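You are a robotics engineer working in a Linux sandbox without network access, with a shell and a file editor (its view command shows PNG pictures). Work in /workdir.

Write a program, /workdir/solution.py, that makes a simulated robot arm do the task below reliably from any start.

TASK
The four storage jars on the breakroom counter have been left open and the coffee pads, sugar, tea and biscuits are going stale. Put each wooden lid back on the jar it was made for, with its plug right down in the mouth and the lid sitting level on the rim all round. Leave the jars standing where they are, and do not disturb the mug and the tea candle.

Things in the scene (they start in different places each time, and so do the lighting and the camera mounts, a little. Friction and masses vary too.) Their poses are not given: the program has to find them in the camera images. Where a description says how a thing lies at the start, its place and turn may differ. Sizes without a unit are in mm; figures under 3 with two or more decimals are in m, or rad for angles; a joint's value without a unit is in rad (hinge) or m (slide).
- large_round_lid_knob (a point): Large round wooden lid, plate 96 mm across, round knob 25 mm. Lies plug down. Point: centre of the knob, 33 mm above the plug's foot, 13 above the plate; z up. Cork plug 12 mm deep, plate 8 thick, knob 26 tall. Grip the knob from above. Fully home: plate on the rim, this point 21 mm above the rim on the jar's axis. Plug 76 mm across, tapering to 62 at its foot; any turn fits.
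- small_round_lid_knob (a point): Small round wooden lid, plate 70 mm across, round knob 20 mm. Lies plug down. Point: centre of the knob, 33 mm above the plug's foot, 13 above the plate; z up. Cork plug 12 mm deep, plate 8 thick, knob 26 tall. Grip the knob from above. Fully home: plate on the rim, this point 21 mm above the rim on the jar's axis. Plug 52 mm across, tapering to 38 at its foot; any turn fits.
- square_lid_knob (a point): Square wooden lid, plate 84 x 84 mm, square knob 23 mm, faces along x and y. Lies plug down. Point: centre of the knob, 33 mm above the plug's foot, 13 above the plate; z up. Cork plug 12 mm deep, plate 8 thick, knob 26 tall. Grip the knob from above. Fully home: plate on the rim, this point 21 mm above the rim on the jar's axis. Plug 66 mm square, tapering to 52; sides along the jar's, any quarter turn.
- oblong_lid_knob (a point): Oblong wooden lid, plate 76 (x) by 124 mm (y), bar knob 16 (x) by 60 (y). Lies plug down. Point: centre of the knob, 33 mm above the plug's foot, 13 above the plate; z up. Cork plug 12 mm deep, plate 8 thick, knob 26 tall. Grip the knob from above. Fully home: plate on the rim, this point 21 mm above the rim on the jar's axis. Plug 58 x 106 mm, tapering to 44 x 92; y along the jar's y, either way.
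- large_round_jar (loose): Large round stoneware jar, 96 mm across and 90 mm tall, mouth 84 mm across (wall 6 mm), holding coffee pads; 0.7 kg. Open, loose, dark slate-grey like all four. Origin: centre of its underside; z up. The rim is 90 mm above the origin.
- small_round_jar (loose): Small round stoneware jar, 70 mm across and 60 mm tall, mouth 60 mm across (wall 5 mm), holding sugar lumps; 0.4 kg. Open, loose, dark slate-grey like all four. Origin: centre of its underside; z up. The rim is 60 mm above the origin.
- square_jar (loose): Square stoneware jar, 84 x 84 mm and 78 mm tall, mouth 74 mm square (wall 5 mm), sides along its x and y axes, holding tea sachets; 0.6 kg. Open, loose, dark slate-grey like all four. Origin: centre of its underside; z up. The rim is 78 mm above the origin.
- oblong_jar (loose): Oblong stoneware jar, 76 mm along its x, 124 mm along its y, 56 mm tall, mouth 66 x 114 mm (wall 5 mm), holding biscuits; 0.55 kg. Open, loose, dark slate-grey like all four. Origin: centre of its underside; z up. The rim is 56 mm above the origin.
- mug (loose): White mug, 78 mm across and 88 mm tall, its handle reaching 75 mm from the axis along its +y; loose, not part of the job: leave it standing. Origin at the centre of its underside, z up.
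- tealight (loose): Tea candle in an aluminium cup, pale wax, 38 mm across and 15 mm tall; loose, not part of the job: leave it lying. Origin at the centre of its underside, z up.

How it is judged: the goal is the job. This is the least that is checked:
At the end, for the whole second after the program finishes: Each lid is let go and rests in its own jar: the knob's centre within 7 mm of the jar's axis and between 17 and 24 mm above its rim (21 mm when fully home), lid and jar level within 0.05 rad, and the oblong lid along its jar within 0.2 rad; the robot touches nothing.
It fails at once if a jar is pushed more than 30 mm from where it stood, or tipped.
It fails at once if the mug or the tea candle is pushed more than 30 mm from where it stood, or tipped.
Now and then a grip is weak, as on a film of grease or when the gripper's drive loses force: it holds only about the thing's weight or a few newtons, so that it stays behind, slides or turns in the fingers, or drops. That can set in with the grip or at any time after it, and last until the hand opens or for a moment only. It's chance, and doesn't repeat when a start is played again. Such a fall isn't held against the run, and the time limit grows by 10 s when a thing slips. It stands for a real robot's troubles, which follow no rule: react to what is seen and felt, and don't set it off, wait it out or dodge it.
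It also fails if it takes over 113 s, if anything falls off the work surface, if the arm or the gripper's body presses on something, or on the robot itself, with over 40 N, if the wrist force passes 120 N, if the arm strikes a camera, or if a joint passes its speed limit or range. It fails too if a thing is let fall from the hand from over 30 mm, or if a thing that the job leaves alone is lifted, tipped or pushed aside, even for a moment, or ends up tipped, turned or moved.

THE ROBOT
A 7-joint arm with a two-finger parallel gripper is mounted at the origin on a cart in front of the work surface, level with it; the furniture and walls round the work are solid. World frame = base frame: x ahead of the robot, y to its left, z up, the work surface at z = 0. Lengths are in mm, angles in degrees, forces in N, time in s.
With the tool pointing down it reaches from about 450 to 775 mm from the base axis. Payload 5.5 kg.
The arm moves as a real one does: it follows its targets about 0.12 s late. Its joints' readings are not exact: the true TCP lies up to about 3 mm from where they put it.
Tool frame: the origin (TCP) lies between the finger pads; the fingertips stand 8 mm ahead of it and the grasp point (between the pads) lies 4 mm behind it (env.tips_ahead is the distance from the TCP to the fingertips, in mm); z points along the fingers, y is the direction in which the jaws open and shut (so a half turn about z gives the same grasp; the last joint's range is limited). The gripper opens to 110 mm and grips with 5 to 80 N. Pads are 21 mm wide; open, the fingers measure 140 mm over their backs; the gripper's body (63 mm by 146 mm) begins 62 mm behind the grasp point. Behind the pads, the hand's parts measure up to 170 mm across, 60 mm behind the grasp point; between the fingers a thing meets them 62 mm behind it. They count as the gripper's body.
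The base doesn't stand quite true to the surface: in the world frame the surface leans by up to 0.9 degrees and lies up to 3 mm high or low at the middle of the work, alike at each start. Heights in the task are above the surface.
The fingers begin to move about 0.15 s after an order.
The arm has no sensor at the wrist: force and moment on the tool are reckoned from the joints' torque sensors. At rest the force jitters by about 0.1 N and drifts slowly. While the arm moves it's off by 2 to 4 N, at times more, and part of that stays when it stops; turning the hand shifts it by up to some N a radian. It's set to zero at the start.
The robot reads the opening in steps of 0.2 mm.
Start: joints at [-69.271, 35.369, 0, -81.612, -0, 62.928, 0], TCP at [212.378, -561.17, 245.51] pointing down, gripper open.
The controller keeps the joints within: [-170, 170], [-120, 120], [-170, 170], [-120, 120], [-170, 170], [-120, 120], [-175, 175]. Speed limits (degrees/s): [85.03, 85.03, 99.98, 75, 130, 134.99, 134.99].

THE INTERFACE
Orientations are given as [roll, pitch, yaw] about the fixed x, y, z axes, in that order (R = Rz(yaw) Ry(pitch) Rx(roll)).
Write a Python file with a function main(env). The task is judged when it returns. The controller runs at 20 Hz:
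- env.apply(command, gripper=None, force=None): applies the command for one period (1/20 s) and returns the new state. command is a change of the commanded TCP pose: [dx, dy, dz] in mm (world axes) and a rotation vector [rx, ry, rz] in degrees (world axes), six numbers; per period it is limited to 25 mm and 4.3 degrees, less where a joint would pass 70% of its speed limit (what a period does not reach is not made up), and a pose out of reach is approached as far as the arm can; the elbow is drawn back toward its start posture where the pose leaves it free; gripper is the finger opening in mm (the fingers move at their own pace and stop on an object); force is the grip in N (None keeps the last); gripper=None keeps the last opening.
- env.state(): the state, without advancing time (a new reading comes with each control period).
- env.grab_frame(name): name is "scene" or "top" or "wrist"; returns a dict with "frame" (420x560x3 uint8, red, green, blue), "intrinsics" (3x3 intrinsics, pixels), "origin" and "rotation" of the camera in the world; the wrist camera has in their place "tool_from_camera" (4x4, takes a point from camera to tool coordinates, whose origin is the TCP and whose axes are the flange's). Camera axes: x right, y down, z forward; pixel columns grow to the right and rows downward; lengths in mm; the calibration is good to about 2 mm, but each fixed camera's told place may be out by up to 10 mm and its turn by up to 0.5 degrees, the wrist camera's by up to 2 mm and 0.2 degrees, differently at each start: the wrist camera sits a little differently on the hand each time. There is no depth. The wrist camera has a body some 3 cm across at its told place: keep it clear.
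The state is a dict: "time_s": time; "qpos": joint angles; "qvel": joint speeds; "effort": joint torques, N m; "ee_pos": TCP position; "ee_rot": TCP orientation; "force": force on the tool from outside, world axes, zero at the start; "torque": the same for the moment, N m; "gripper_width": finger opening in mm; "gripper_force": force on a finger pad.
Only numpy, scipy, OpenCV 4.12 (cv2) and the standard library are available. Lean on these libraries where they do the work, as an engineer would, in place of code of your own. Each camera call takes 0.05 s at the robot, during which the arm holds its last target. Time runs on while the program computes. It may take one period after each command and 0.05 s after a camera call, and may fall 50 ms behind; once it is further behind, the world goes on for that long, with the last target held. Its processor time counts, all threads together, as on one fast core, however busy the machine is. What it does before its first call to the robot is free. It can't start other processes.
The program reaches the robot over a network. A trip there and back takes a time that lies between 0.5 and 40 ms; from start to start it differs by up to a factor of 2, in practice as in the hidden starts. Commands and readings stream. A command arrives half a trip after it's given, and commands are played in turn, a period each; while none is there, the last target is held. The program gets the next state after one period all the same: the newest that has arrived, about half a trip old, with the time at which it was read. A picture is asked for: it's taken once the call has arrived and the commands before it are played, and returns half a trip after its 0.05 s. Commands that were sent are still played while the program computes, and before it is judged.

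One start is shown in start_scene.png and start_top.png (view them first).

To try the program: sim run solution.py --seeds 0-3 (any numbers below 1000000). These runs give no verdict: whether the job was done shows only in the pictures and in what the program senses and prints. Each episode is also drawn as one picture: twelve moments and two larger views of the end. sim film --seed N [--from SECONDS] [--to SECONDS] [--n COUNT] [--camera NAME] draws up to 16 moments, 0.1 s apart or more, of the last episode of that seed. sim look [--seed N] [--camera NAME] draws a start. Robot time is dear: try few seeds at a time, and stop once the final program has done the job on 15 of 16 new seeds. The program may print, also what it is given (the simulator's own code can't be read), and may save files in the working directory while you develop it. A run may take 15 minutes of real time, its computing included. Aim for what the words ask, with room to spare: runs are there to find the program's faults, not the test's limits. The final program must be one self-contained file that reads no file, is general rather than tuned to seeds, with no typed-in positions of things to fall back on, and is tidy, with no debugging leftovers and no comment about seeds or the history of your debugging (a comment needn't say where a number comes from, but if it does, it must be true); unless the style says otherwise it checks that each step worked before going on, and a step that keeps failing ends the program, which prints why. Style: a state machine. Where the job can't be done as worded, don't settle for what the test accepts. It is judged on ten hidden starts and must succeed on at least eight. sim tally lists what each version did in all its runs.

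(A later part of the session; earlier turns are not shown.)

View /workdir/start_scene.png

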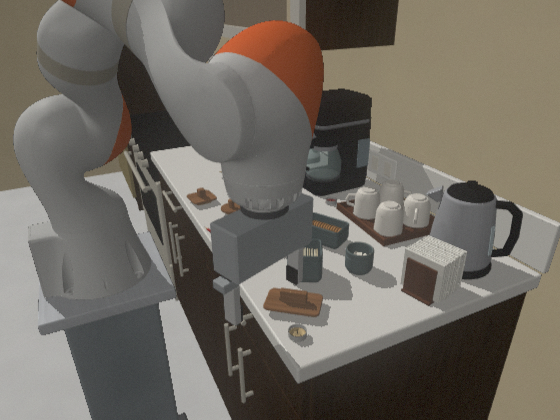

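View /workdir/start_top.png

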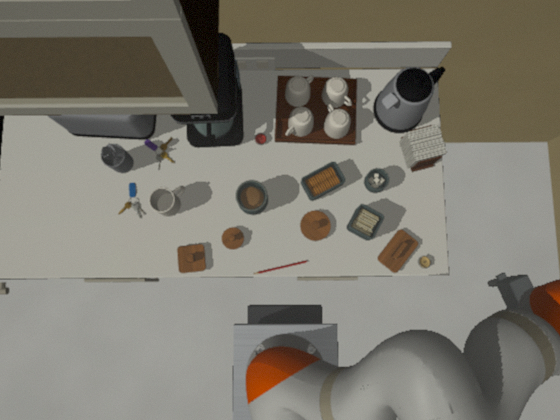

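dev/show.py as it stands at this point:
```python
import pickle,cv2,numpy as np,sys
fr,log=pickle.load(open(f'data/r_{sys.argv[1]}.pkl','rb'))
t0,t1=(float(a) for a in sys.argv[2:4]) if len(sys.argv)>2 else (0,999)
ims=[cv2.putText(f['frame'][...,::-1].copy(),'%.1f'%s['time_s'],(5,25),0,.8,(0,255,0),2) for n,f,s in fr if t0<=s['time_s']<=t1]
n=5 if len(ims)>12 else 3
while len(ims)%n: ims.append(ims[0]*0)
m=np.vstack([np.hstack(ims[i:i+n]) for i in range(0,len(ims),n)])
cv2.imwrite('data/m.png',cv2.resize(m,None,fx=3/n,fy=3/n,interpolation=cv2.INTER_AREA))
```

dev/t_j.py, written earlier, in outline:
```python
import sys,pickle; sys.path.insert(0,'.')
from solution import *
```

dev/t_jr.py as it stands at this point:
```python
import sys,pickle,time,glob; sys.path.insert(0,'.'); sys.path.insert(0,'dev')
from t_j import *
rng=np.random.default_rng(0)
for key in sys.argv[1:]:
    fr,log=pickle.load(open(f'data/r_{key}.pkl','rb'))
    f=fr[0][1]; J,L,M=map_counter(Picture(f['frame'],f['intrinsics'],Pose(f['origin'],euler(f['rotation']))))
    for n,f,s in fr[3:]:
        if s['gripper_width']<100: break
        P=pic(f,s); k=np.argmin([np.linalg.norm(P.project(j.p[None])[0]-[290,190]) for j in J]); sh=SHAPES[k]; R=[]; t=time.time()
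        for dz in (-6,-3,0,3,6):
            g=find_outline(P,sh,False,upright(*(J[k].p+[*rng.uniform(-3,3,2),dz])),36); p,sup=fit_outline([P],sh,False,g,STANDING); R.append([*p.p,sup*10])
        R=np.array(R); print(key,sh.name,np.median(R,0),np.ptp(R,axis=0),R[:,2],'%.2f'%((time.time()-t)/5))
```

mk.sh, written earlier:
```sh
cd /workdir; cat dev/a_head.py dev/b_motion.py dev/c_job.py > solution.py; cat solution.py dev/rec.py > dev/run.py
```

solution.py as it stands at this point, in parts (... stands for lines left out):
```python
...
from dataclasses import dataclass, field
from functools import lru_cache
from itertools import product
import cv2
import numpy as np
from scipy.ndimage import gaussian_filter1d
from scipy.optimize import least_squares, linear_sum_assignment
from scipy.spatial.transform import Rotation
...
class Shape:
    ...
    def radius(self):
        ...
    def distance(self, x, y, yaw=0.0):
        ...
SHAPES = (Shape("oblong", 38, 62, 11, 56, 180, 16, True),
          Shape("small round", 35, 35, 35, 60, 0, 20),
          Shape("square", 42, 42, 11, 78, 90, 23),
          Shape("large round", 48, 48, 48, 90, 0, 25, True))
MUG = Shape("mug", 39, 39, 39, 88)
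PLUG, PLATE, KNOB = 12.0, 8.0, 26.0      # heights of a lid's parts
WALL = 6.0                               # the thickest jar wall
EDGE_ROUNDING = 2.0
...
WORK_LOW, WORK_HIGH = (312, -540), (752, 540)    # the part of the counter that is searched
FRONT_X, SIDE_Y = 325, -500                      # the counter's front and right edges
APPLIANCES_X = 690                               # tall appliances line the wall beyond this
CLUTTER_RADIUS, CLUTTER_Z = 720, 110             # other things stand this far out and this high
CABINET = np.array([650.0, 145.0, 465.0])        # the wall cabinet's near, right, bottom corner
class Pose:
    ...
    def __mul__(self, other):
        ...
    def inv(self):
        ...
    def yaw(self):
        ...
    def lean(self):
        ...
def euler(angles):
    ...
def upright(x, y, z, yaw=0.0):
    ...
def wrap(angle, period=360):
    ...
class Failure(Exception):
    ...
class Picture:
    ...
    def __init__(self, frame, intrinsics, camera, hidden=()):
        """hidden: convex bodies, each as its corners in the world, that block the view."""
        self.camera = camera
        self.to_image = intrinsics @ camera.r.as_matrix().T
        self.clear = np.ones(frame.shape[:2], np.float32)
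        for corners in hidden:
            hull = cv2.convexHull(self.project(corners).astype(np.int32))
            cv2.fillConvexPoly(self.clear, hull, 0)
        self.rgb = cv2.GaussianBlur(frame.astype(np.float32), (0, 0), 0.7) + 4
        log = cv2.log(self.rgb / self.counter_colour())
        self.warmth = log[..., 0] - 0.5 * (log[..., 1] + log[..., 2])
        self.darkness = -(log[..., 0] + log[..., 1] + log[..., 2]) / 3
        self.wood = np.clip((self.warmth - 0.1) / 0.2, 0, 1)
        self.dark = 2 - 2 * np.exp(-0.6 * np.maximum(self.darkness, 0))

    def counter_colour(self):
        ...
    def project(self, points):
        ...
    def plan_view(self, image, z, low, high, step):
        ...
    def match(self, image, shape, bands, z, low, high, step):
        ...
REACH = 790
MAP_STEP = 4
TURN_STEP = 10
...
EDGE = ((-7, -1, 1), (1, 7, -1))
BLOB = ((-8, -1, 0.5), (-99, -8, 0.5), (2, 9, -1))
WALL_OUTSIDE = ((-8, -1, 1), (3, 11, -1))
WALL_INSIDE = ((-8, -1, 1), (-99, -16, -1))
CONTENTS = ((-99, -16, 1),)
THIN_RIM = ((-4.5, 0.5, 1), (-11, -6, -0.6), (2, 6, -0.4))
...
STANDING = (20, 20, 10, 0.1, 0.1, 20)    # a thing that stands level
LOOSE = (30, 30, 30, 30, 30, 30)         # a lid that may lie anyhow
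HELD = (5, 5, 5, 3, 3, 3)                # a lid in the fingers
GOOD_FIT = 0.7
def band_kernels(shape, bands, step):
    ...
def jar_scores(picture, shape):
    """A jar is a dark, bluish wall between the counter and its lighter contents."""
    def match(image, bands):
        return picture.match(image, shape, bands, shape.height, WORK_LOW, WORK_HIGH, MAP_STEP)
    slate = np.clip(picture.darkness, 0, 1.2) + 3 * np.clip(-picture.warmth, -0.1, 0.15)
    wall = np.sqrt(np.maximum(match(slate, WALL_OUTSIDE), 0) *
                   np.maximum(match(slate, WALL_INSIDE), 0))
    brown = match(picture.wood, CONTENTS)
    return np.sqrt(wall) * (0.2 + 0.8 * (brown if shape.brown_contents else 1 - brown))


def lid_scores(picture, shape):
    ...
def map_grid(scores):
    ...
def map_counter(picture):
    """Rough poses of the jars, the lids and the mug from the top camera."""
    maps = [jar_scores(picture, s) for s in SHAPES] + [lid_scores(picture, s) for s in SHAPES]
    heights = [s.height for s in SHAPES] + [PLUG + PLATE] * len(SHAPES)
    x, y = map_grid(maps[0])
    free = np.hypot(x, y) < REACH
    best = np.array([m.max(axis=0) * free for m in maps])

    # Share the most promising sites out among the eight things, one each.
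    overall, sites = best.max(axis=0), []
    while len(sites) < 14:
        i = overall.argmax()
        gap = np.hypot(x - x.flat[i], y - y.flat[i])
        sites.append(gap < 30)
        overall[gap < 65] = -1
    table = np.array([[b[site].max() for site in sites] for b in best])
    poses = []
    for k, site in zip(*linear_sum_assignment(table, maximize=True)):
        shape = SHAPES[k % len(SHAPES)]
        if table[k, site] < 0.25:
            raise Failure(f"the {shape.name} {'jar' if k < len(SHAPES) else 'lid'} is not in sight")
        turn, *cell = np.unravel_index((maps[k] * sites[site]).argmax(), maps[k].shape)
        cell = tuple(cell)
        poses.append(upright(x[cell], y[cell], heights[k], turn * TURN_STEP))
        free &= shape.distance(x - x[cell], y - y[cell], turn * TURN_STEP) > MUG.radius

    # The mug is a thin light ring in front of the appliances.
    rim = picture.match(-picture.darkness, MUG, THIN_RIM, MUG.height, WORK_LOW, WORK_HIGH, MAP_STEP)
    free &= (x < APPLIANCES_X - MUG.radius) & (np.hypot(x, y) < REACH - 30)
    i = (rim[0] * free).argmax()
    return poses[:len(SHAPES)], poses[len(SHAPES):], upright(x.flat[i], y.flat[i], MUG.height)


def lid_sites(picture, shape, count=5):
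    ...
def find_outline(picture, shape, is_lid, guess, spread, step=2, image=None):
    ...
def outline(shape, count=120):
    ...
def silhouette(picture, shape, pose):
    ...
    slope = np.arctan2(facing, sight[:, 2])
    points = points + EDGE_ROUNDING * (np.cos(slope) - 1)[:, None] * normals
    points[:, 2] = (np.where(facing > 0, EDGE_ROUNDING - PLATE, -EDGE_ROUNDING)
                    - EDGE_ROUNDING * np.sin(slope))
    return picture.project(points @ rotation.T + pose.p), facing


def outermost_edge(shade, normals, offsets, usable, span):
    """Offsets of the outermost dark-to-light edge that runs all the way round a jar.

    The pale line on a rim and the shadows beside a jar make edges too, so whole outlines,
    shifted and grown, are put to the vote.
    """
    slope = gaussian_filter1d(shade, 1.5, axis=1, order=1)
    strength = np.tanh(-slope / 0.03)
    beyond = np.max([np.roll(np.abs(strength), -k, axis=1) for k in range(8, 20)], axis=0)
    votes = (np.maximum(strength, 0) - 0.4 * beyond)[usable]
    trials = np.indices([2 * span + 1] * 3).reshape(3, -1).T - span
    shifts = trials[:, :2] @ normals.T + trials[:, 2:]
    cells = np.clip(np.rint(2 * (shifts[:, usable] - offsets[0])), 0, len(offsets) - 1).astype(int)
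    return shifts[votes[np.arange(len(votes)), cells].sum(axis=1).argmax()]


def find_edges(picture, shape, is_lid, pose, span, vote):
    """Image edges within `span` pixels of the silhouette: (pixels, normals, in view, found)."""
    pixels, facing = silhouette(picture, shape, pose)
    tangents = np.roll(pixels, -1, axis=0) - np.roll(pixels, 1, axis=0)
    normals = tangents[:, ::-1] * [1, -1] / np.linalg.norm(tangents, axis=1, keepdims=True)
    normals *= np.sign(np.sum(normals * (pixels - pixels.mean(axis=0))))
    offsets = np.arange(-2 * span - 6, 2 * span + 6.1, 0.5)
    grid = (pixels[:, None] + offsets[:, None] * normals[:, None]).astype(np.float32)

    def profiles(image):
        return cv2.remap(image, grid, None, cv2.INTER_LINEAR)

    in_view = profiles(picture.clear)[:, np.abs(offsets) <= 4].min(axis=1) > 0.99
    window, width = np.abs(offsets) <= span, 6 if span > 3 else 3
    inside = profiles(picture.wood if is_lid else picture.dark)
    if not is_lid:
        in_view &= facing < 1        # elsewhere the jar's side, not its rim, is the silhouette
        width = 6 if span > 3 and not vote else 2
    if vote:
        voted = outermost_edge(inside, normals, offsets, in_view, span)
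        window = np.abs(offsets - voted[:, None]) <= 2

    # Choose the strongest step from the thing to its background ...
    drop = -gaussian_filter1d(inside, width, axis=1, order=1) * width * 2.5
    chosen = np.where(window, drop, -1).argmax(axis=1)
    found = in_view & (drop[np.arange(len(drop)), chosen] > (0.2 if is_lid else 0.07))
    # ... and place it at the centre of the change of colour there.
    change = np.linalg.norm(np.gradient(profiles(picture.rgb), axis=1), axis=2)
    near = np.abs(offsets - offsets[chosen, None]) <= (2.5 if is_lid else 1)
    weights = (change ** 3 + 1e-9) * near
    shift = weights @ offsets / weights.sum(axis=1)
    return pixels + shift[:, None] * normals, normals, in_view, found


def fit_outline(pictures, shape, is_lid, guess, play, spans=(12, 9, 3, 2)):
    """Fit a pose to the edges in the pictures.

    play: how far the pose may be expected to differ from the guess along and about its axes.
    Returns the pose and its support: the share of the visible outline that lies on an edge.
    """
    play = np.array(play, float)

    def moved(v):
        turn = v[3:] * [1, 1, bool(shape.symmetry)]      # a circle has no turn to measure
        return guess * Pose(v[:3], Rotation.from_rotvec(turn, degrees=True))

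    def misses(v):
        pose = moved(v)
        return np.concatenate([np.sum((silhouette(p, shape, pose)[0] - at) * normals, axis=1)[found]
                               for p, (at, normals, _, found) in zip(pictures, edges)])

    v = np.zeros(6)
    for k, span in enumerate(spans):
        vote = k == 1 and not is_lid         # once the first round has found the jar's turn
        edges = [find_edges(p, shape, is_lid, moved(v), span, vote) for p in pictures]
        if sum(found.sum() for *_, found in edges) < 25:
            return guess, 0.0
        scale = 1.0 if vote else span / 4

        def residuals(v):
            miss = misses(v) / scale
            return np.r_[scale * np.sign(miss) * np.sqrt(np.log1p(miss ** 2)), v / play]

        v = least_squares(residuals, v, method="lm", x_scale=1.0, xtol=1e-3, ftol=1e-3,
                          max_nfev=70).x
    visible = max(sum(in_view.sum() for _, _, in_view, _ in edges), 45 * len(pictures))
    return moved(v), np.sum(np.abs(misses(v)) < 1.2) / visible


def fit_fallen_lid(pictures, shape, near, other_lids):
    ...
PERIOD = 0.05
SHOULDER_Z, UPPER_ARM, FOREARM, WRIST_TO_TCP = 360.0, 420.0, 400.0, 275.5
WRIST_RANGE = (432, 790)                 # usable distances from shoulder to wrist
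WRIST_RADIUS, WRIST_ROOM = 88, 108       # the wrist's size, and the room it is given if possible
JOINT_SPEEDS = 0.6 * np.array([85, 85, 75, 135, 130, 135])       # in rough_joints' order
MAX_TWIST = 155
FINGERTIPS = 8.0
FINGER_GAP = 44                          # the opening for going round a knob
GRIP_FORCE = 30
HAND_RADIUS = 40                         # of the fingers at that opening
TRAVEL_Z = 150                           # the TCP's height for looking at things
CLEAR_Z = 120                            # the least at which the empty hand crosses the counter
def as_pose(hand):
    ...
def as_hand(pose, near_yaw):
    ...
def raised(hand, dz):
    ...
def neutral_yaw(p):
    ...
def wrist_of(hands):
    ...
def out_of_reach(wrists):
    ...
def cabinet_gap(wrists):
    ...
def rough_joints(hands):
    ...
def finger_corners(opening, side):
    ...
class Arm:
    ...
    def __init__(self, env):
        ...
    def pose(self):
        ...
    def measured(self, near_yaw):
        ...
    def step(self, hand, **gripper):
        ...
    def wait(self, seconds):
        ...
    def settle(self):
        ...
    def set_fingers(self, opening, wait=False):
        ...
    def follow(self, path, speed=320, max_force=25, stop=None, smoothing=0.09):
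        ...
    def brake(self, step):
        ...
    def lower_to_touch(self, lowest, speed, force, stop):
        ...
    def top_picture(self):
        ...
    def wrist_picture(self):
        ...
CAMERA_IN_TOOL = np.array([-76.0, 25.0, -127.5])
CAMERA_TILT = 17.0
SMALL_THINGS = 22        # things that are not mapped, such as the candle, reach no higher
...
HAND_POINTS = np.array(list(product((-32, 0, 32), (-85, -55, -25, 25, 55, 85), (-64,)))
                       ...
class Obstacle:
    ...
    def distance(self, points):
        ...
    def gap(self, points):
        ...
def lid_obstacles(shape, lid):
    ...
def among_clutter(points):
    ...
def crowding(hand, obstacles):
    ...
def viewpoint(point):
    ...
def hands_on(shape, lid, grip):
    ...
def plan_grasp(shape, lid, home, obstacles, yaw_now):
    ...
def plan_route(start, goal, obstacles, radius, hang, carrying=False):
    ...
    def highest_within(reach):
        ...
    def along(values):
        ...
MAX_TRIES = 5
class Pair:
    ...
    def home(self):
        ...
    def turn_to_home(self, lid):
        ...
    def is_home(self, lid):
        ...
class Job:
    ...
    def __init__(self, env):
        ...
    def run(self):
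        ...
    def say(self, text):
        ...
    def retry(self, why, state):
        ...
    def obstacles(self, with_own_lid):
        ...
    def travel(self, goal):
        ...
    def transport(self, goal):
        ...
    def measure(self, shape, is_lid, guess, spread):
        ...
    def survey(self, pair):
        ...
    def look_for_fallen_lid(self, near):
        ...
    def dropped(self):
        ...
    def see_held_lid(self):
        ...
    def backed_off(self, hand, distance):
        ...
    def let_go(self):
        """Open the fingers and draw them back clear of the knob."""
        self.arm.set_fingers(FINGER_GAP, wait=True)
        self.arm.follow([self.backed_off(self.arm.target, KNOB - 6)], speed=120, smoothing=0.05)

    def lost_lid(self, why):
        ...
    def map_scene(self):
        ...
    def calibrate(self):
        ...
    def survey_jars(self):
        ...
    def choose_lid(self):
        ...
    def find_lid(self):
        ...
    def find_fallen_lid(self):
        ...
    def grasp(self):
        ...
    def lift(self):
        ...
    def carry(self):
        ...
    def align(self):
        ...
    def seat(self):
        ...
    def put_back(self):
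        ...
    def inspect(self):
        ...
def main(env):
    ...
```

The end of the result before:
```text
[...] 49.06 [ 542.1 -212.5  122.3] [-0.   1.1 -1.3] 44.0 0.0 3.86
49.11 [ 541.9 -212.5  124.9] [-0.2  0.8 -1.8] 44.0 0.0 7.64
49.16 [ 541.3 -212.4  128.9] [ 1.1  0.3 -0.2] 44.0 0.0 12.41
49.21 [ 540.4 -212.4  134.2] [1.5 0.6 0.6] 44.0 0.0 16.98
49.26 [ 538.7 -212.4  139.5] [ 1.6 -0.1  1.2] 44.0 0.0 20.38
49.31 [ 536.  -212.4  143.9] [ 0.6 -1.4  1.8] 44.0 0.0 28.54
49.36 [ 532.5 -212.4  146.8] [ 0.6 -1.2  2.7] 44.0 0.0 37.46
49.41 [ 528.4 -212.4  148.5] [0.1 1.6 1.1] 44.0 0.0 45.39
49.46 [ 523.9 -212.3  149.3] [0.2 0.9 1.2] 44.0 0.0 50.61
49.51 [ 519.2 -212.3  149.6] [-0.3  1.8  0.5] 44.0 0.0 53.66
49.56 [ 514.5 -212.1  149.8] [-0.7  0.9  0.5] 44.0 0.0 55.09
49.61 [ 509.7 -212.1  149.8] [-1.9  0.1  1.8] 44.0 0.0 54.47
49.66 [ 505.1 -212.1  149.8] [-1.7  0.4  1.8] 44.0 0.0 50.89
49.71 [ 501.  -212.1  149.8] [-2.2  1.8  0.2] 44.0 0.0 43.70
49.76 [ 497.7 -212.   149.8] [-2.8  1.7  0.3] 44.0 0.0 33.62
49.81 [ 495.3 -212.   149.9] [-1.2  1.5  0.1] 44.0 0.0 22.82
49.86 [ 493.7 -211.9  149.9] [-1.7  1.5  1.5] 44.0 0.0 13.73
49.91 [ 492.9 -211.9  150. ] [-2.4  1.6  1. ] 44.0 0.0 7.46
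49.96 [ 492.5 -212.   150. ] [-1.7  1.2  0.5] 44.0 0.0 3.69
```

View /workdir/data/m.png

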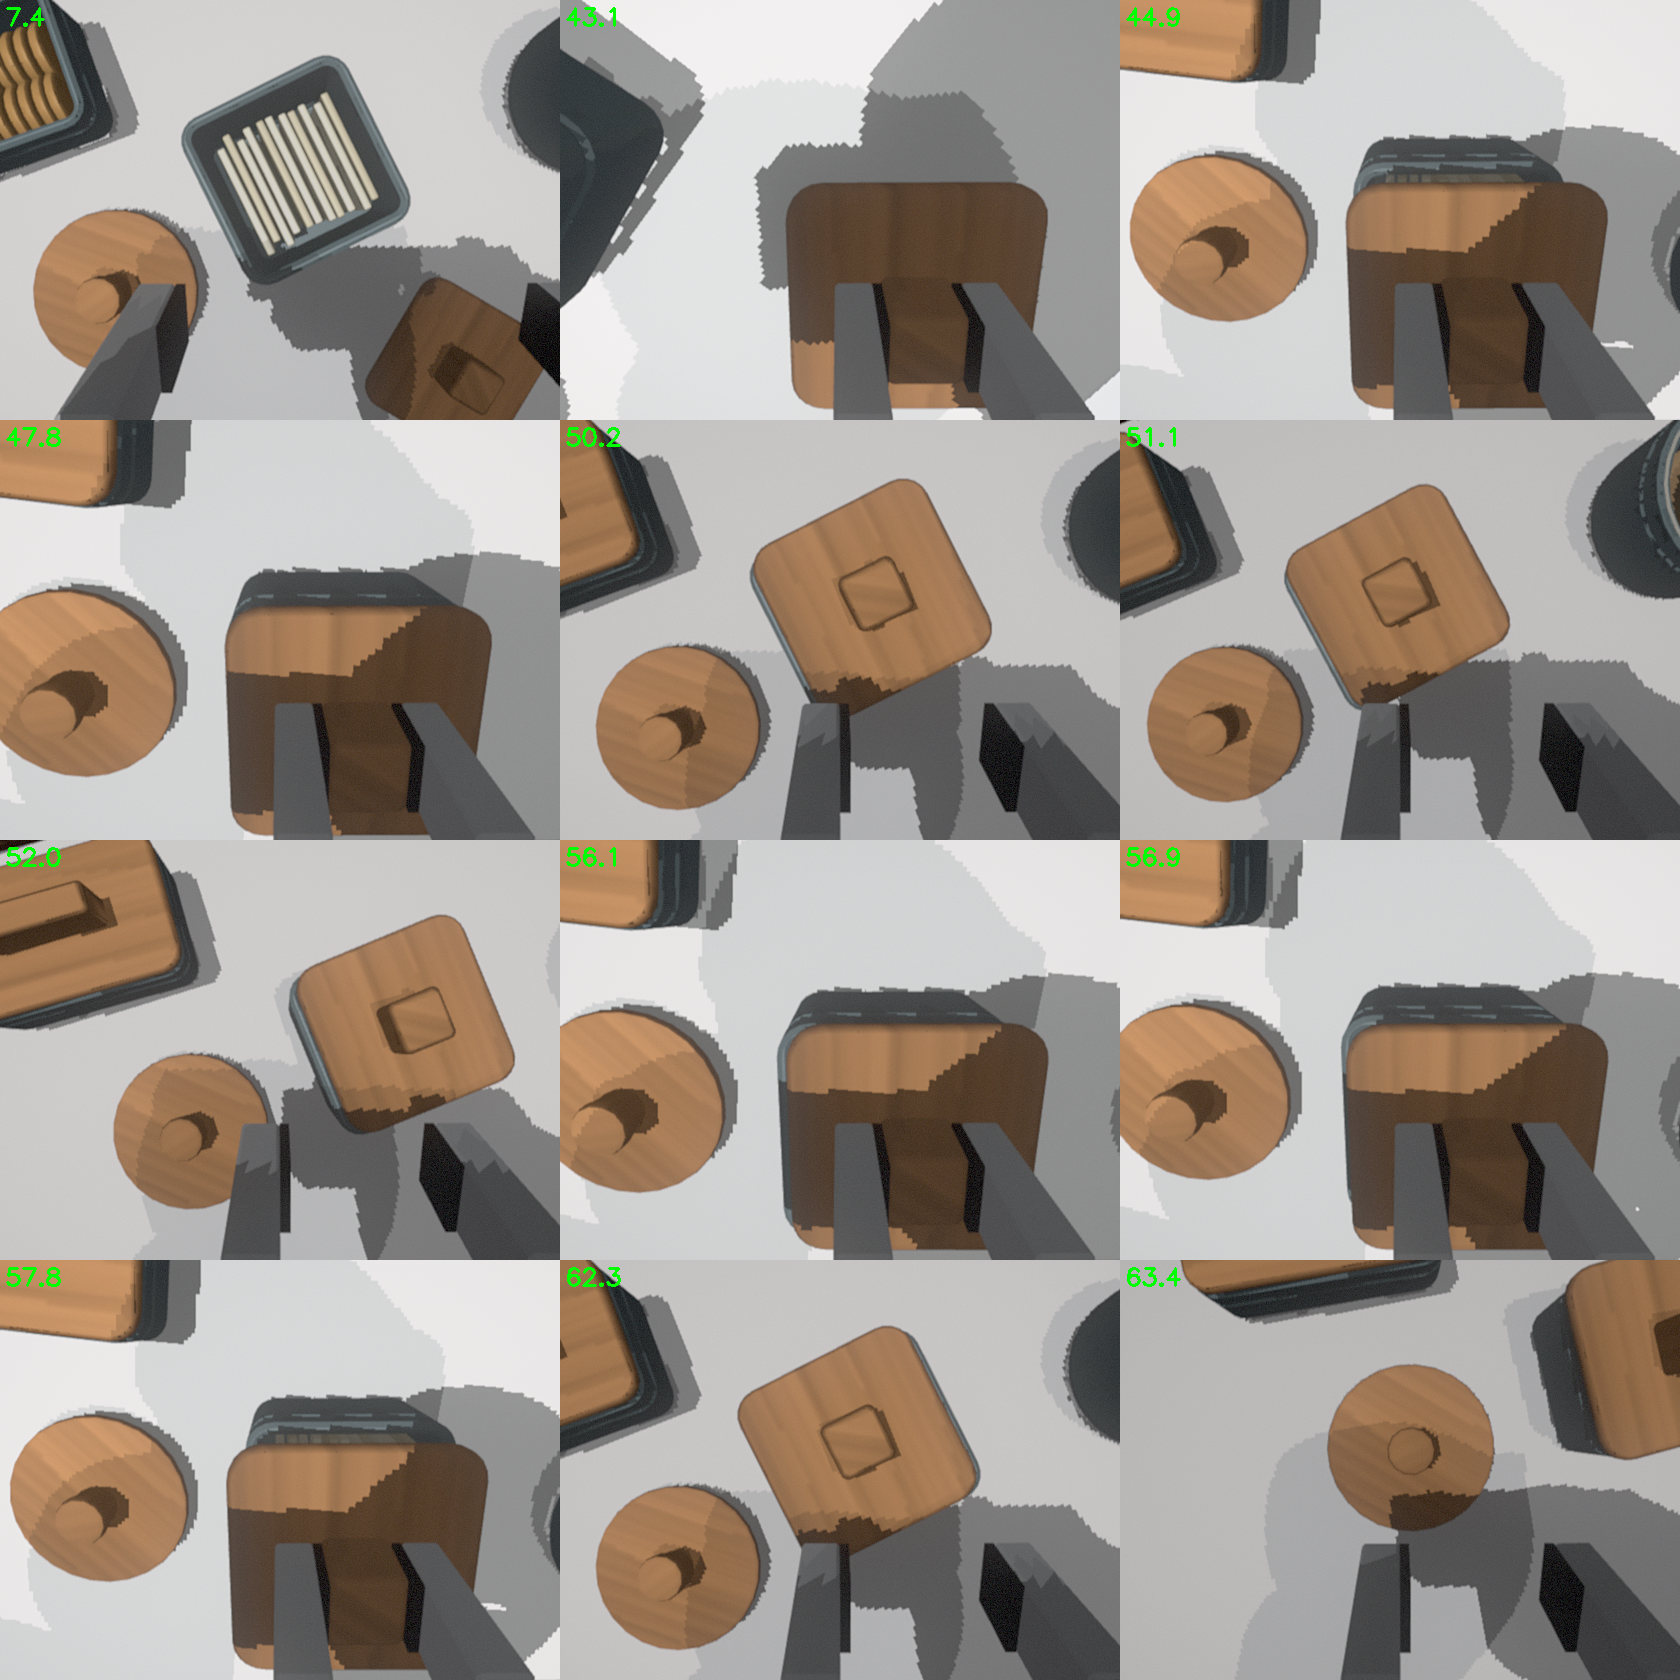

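```bash
cd /workdir; python3 - <<'E'
def rep(s,a,b):
    assert a in s,a
    return s.replace(a,b)
s=open('dev/c_job.py').read()
s=rep(s,'''        """Open the fingers and draw them back clear of the knob."""
''','''        """Open the fingers and draw them back clear of the knob."""
        # Ease off first: fingertips that press on the plate would drag it as they open.
        self.arm.step(self.backed_off(self.arm.target, 1.0))
        self.arm.wait(0.15)
''')
open('dev/c_job.py','w').write(s)
E
sh dev/mk.sh; sim run solution.py --seeds 1003,2000-2007
```

```text
seed 1003: ran (64.0 s, 0.78 s of it while the program computed)
  peaks (forces smoothed over 0.04 s; joint_speed as a share of its limit): {'wrist_N': 19.36, 'joint_speed': 0.59}
  printed:
    [ 10.6 s] jars measured; the counter leans by 0.8 degrees
    [ 23.8 s] oblong lid: on its jar, [ 0.6  0.1 -0. ] mm from dead centre
    [ 36.4 s] small round lid: on its jar, [ 1.7  1.7 -0.6] mm from dead centre
    [ 49.8 s] square lid: on its jar, [ 1.3 -0.2  0. ] mm from dead centre
    [ 62.7 s] large round lid: on its jar, [ 1.3 -0.5 -0.5] mm from dead centre
    [ 62.7 s] all four jars are closed
seed 2000: ran (67.58 s, 1.12 s of it while the program computed)
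  peaks (forces smoothed over 0.04 s; joint_speed as a share of its limit): {'wrist_N': 16.55, 'joint_speed': 0.6}
  printed:
    [ 10.1 s] jars measured; the counter leans by 0.8 degrees
    [ 26.5 s] oblong lid: on its jar, [ 1.2  0.4 -0. ] mm from dead centre
    [ 40.4 s] small round lid: on its jar, [ 1.4 -0.6  0.4] mm from dead centre
    [ 54.0 s] square lid: on its jar, [ 1.  -0.6  0.2] mm from dead centre
    [ 66.3 s] large round lid: on its jar, [ 1.   0.3 -0.4] mm from dead centre
    [ 66.3 s] all four jars are closed
seed 2001: ran (61.68 s, 0.53 s of it while the program computed)
  peaks (forces smoothed over 0.04 s; joint_speed as a share of its limit): {'wrist_N': 17.23, 'joint_speed': 0.59}
  printed:
    [ 10.6 s] jars measured; the counter leans by 0.7 degrees
    [ 23.5 s] oblong lid: on its jar, [1.  0.3 0.2] mm from dead centre
    [ 35.8 s] small round lid: on its jar, [1.3 0.2 0.5] mm from dead centre
    [ 48.3 s] square lid: on its jar, [ 1.  -0.6  0.1] mm from dead centre
    [ 60.4 s] large round lid: on its jar, [ 0.8 -0.4 -0.4] mm from dead centre
    [ 60.4 s] all four jars are closed
seed 2002: ran (10.52 s, 0.94 s of it while the program computed)
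  peaks (forces smoothed over 0.04 s; joint_speed as a share of its limit): {'wrist_N': 3.89, 'joint_speed': 0.51}
  printed:
    Stopped: the oblong jar could not be measured
seed 2003: ran (72.71 s, 1.02 s of it while the program computed)
  peaks (forces smoothed over 0.04 s; joint_speed as a share of its limit): {'wrist_N': 19.85, 'joint_speed': 0.6}
  printed:
    [ 10.3 s] jars measured; the counter leans by 0.7 degrees
    [ 25.2 s] oblong lid: on its jar, [ 1.5 -0.   0.4] mm from dead centre
    [ 32.6 s] small round lid: slipped as it was lifted
    [ 45.1 s] small round lid: on its jar, [ 1.6 -0.2  0.9] mm from dead centre
    [ 57.4 s] square lid: on its jar, [ 1.4 -0.7  0.6] mm from dead centre
    [ 71.4 s] large round lid: on its jar, [ 0.8  0.5 -0.5] mm from dead centre
    [ 71.4 s] all four jars are closed
seed 2004: ran (67.13 s, 1.18 s of it while the program computed)
  peaks (forces smoothed over 0.04 s; joint_speed as a share of its limit): {'wrist_N': 19.56, 'joint_speed': 0.59}
  printed:
    [  9.9 s] jars measured; the counter leans by 0.8 degrees
    [ 24.2 s] oblong lid: on its jar, [ 1.6 -0.1  0.1] mm from dead centre
    [ 36.4 s] small round lid: on its jar, [ 1.   0.6 -0.2] mm from dead centre
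    [ 49.2 s] square lid: on its jar, [ 1.3 -0.7  0.4] mm from dead centre
    [ 65.8 s] large round lid: on its jar, [ 1.4 -0.7 -0.4] mm from dead centre
    [ 65.8 s] all four jars are closed
seed 2005: ran (63.98 s, 1.12 s of it while the program computed)
  peaks (forces smoothed over 0.04 s; joint_speed as a share of its limit): {'wrist_N': 16.03, 'joint_speed': 0.6}
  printed:
    [  9.8 s] jars measured; the counter leans by 0.8 degrees
    [ 23.2 s] oblong lid: on its jar, [ 1.1  0.7 -0. ] mm from dead centre
    [ 36.7 s] small round lid: on its jar, [1.1 0.5 0.1] mm from dead centre
    [ 50.0 s] square lid: on its jar, [ 1.  -0.6  0.1] mm from dead centre
    [ 62.7 s] large round lid: on its jar, [ 1.3 -0.2 -0.5] mm from dead centre
    [ 62.7 s] all four jars are closed
seed 2006: ran (74.04 s, 1.94 s of it while the program computed)
  peaks (forces smoothed over 0.04 s; joint_speed as a share of its limit): {'wrist_N': 17.01, 'joint_speed': 0.6}
  printed:
    [ 11.3 s] jars measured; the counter leans by 0.8 degrees
    [ 24.4 s] oblong lid: on its jar, [ 1.2 -0.4  0. ] mm from dead centre
    [ 38.5 s] small round lid: on its jar, [ 0.6  0.5 -0.6] mm from dead centre
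    [ 52.4 s] square lid: on its jar, [ 0.9 -0.5  0. ] mm from dead centre
    [ 59.8 s] large round lid: slipped as it was lifted
    [ 72.7 s] large round lid: on its jar, [ 0.8  0.4 -0.4] mm from dead centre
    [ 72.7 s] all four jars are closed
seed 2007: ran (12.67 s, 0.78 s of it while the program computed)
  peaks (forces smoothed over 0.04 s; joint_speed as a share of its limit): {'wrist_N': 3.89, 'joint_speed': 0.52}
  printed:
    Stopped: the large round jar could not be measured
seed 1003 drawn, picture: /workdir/pics/film_35_1003.png
seed 2000 drawn, picture: /workdir/pics/film_35_2000.png
seed 2001 drawn, picture: /workdir/pics/film_35_2001.png
seed 2002 drawn, picture: /workdir/pics/film_35_2002.png
seed 2003 drawn, picture: /workdir/pics/film_35_2003.png
seed 2004 drawn, picture: /workdir/pics/film_35_2004.png
seed 2005 drawn, picture: /workdir/pics/film_35_2005.png
seed 2006 drawn, picture: /workdir/pics/film_35_2006.png
seed 2007 drawn, picture: /workdir/pics/film_35_2007.png
9 run
```

```bash
cd /workdir; sim run dev/run.py --seeds 2002,2007 | tee /tmp/o; K=$(awk '/rec /{print $2}' /tmp/o); for k in $K; do python3 dev/show.py $k; cp data/m.png data/m_$k.png; done; python3 dev/t_j.py $K; python3 -c "
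import cv2,numpy as np,sys
cv2.imwrite('data/m0.png',np.vstack([cv2.imread(f'data/m_{k}.png') for k in sys.argv[1:]]))" $K
```

View /workdir/data/m0.png

View /workdir/data/m.png

```text
seed 2002: ran (10.2 s, 0.67 s of it while the program computed)
  peaks (forces smoothed over 0.04 s; joint_speed as a share of its limit): {'wrist_N': 3.88, 'joint_speed': 0.51}
  printed:
    Stopped: the oblong jar could not be measured
    rec 29091 Lsm0.98 Lsm0.93 Jla1.00 Job0.68 Job0.68 Job0.63
    [ 69.  41.  16. 103.  12.  63.  40.]
seed 2007: ran (64.36 s, 1.04 s of it while the program computed)
  peaks (forces smoothed over 0.04 s; joint_speed as a share of its limit): {'wrist_N': 16.57, 'joint_speed': 0.6}
  printed:
    [ 11.0 s] jars measured; the counter leans by 0.7 degrees
         touch -0.3 pitch -0 twist -21 [581. 193.  76.] q7 23 [-1.   1.3  0. ]
    [ 24.4 s] oblong lid: on its jar, [1.2 0.2 0.1] mm from dead centre
         touch 0.5 pitch 0 twist -1 [ 463. -452.   87.] q7 -0 [-1.   1.3  0. ]
    [ 37.5 s] small round lid: on its jar, [ 1.2 -1.   1.1] mm from dead centre
         touch -0.8 pitch -0 twist 17 [ 608. -317.  104.] q7 -15 [-1.   1.3  0. ]
    [ 50.3 s] square lid: on its jar, [ 1.2 -0.9  0.2] mm from dead centre
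         touch -0.7 pitch -0 twist -0 [622.   4. 111.] q7 1 [-1.   1.3  0. ]
    [ 63.0 s] large round lid: on its jar, [ 1.2 -0.  -0.3] mm from dead centre
    [ 63.0 s] all four jars are closed
    rec 29502 Lsq1.00 Lsq1.00 Jsm1.00 Jsq1.00 Jla1.00 Job1.00 Lob1.00 Hob0.95 Hob0.95 Hob0.97 Lob1.00 Lsm0.99 Hsm1.00 Hsm1.00 Hsm0.95 Lsm1.00 Lsq1.00 Hsq0.97 Hsq0.97 Hsq0.97 Lsq1.00 Lla1.00 Hla0.99 Hla0.99 Hla0.79 Lla1.00
    [ 69.  56.  21. 116.  15.  63.  78.]
seed 2002 drawn, picture: /workdir/pics/film_37_2002.png
seed 2007 drawn, picture: /workdir/pics/film_37_2007.png
2 run
29091 large round [ 528. -428.   90.] [ 527.4 -429.6   96.9] -0.0 1.0
29091 oblong [ 618. -288.   56.] [ 616.9 -289.8   61.2] 44.0 0.85
29091 oblong [ 618. -288.   56.] [ 616.8 -289.2   57.4] 44.1 0.68
29091 oblong [ 618. -288.   56.] [ 612.8 -283.6   76.3] 44.0 0.73
29502 small round [ 460. -452.   60.] [ 460.7 -450.9   65.7] -0.0 1.0
29502 square [ 606. -318.   78.] [ 606.  -317.3   82.5] 79.3 1.0
29502 large round [620.   2.  90.] [622.1   1.9  74.3] -0.0 1.0
29502 oblong [580. 192.  56.] [580.1 191.7  54.2] 87.0 1.0
```

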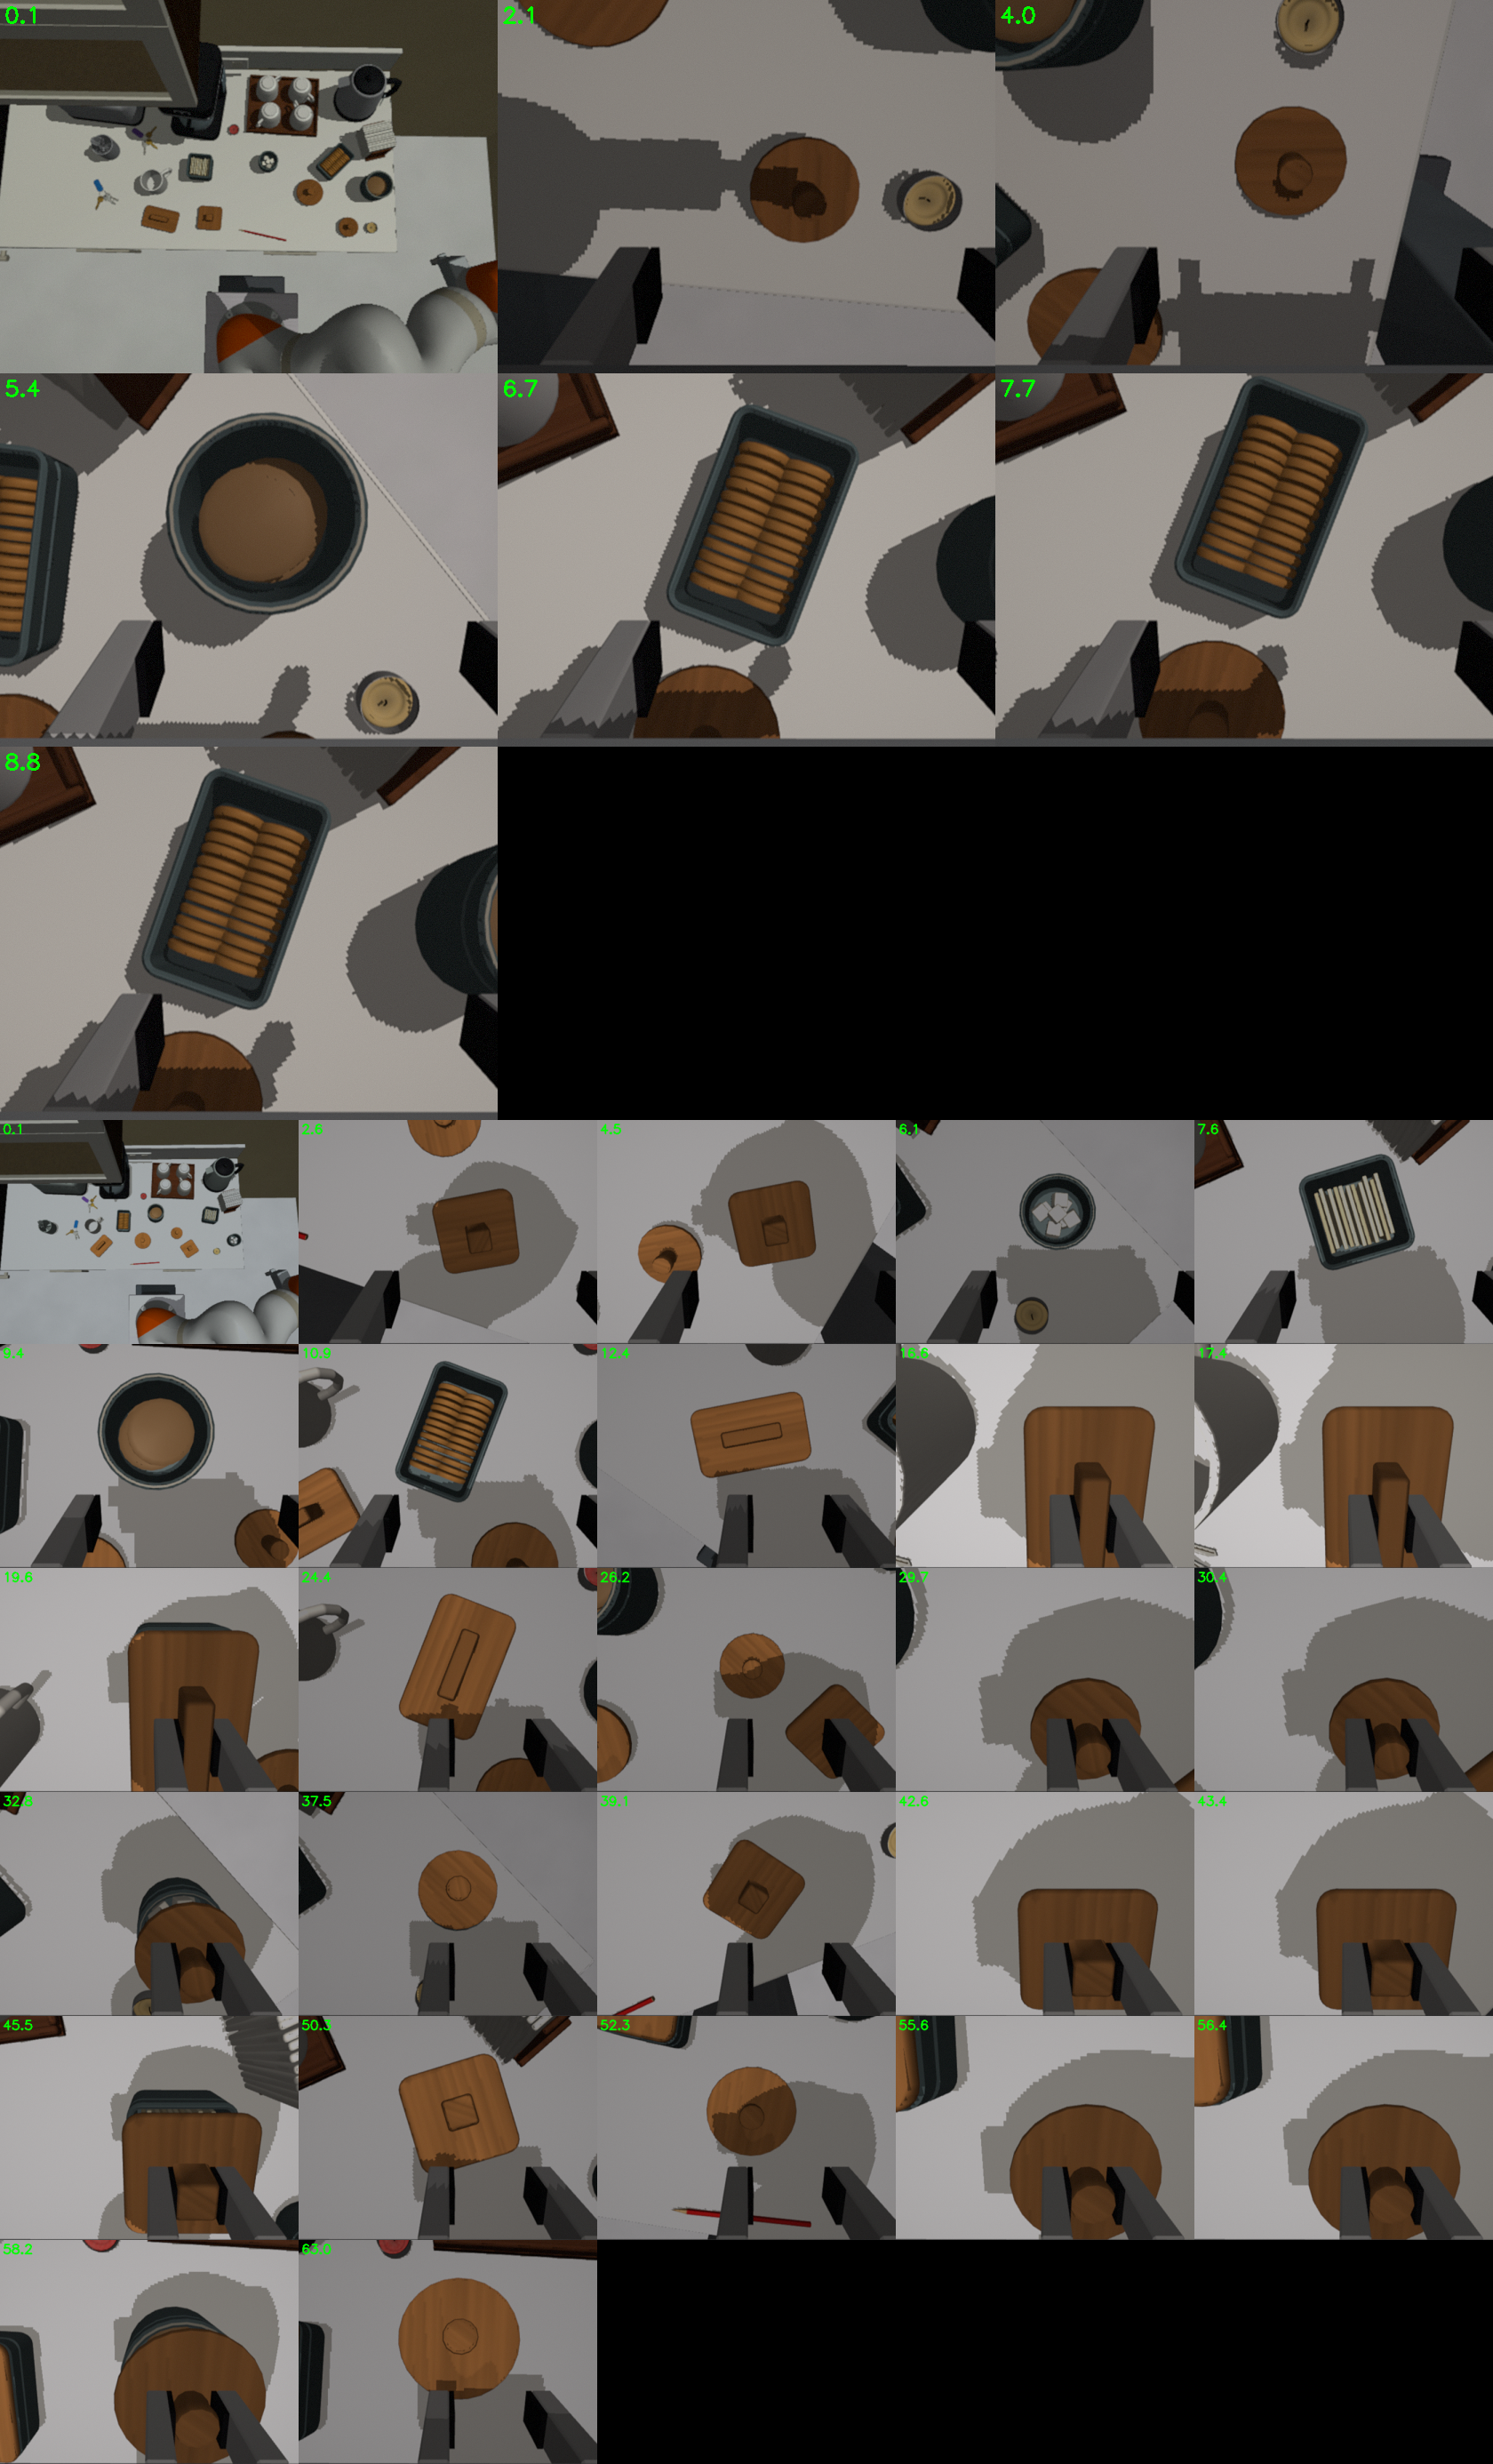

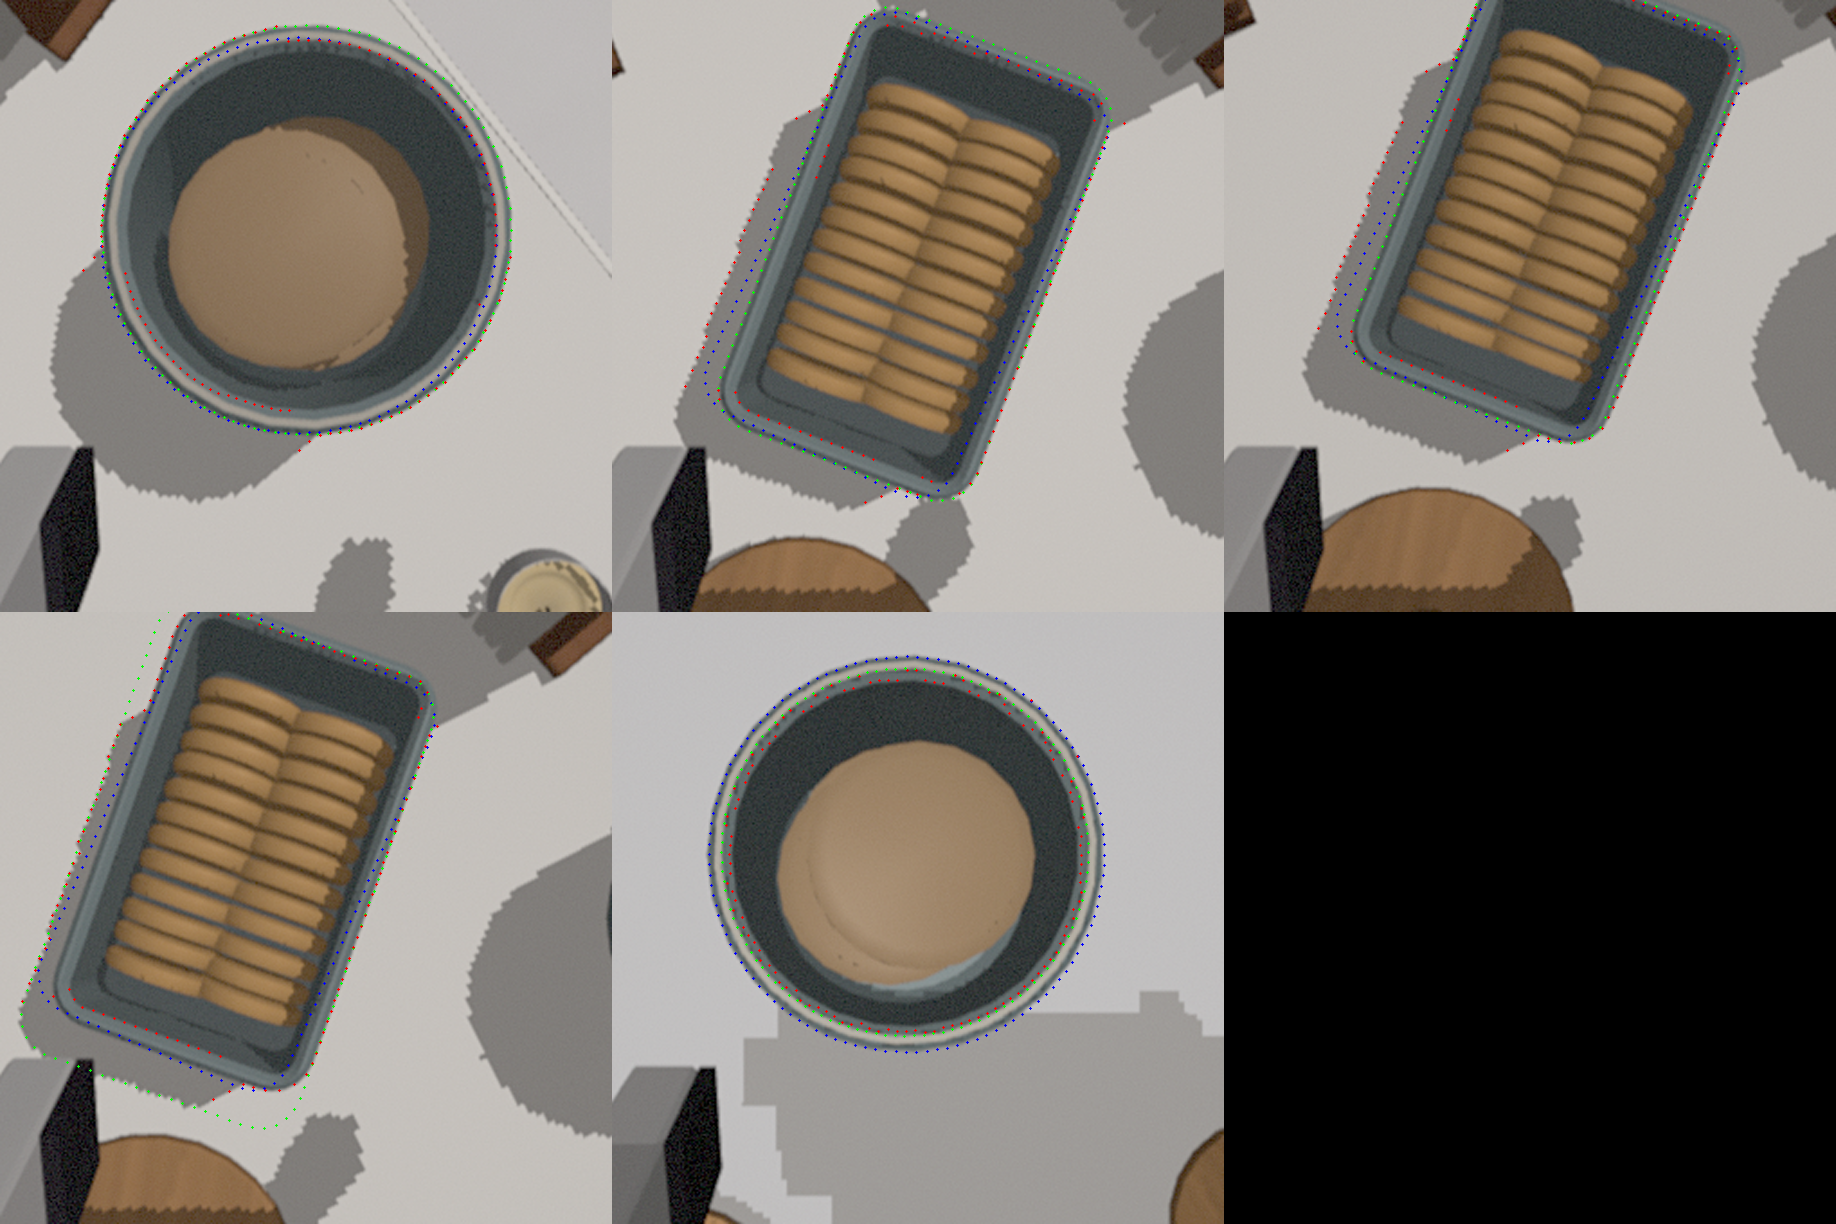

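```bash
cd /workdir; cat > dev/t_jr.py <<'E'
import sys,pickle,time,glob; sys.path.insert(0,'.'); sys.path.insert(0,'dev')
from t_j import *
rng=np.random.default_rng(0); bad=0;N=0;S=[];T=[]
for fn in sorted(glob.glob('data/r_*.pkl')):
    fr,log=pickle.load(open(fn,'rb'))
    f=fr[0][1]; J,L,M=map_counter(Picture(f['frame'],f['intrinsics'],Pose(f['origin'],euler(f['rotation']))))
    for n,f,s in fr[3:]:
        if s['gripper_width']<100: break
        P=pic(f,s); k=np.argmin([np.linalg.norm(P.project(j.p[None])[0]-[290,190]) for j in J]); sh=SHAPES[k]; R=[]; t=time.time()
        for dz in (-2,-1,0,1,2):
            g=find_outline(P,sh,False,upright(*(J[k].p+[*rng.uniform(-3,3,2),dz])),30); p,sup=fit_outline([P],sh,False,g,STANDING); R.append([*p.p,sup*10])
        R=np.array(R); T.append((time.time()-t)/5); ez=R[:,2]-sh.height-(1.2-0.0125*R[:,1]); N+=5
        b=(abs(ez)>2.5)|(R[:,3]<8)|(np.abs(R[:,:2]-np.median(R[:,:2],0)).max(1)>.5); bad+=b.sum(); S+=list(R[:,3])
        if b.any(): print(fn,s['time_s'],sh.name,ez,R[:,3],np.ptp(R[:,:2],axis=0))
print(bad,N,np.percentile(S,[0,2,10,50]),np.mean(T))
E
python3 dev/t_jr.py; python3 - <<'E'
def rep(s,a,b):
    assert a in s,a
    return s.replace(a,b)
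s=open('dev/a_head.py').read()
s=rep(s,"        self.dark = 2 - 2 * np.exp(-0.6 * np.maximum(self.darkness, 0))\n","        self.slate = (2 - 2 * np.exp(-0.6 * np.maximum(self.darkness, 0))\n                      + 2 * np.clip(-self.warmth, 0, 0.25))\n")
s=s.replace("picture.dark)","picture.slate)").replace("picture.dark\n","picture.slate\n")
s=rep(s,"def outermost_edge(shade, normals, offsets, usable, span):","def outermost_edge(shade, pixels, normals, offsets, usable, span):")
s=rep(s,"outermost_edge(inside, normals,","outermost_edge(inside, pixels, normals,")
s=rep(s,"""    trials = np.indices([2 * span + 1] * 3).reshape(3, -1).T - span
    shifts = trials[:, :2] @ normals.T + trials[:, 2:]
""","""    moves = np.arange(-span, span + 1)
    trials = np.stack(np.meshgrid(moves, moves, np.linspace(-0.05, 0.05, 11)), axis=-1)
    growth = np.sum((pixels - pixels.mean(axis=0)) * normals, axis=1)
    shifts = trials.reshape(-1, 3) @ np.column_stack([normals, growth]).T
""")
s=rep(s,"""        vote = k == 1 and not is_lid         # once the first round has found the jar's turn
""","""        vote = k == 1 and not is_lid         # once the first round has found the jar's turn
        if vote:
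            v[:3] = 0
""")
s=rep(s,"spans=(12, 9, 3, 2)","spans=(12, 12, 3, 2)")
open('dev/a_head.py','w').write(s)
E
sh dev/mk.sh; grep -n "slate" solution.py; python3 dev/t_jr.py
```

```text
data/r_29091.pkl 6.725 oblong [-3.7  0.2  0.4  0.3  0.5] [6.8 7.4 8.6 8.5 8.8] [1.6 1.6]
data/r_29091.pkl 7.7417 oblong [-3.5 -3.5 -3.4 -3.4  1.2] [6.8 6.8 6.8 6.8 3.2] [1.7 2.2]
data/r_29091.pkl 8.7917 oblong [15.6 14.9 14.9 15.  14.9] [7.3 6.4 6.5 6.5 6.5] [1.6 1.6]
data/r_29502.pkl 9.4 large round [ -1.4  -1.4 -16.9  -1.4  -1.4] [10. 10. 10. 10. 10.] [1.8 0.5]
13 320 [ 3.2  6.8  9.2 10. ] 0.1060038223862648
121:        self.slate = (2 - 2 * np.exp(-0.6 * np.maximum(self.darkness, 0))
187:    slate = np.clip(picture.darkness, 0, 1.2) + 3 * np.clip(-picture.warmth, -0.1, 0.15)
188:    wall = np.sqrt(np.maximum(match(slate, WALL_OUTSIDE), 0) *
189:                   np.maximum(match(slate, WALL_INSIDE), 0))
253:        image = picture.wood if is_lid else picture.slate
318:    inside = profiles(picture.wood if is_lid else picture.slate)
data/r_29091.pkl 8.7917 oblong [0.4 0.8 0.4 0.4 0.4] [9.8 7.6 9.8 9.8 9.8] [3.6 3.5]
1 320 [ 7.6  9.7  9.8 10. ] 0.06324357241392135
```

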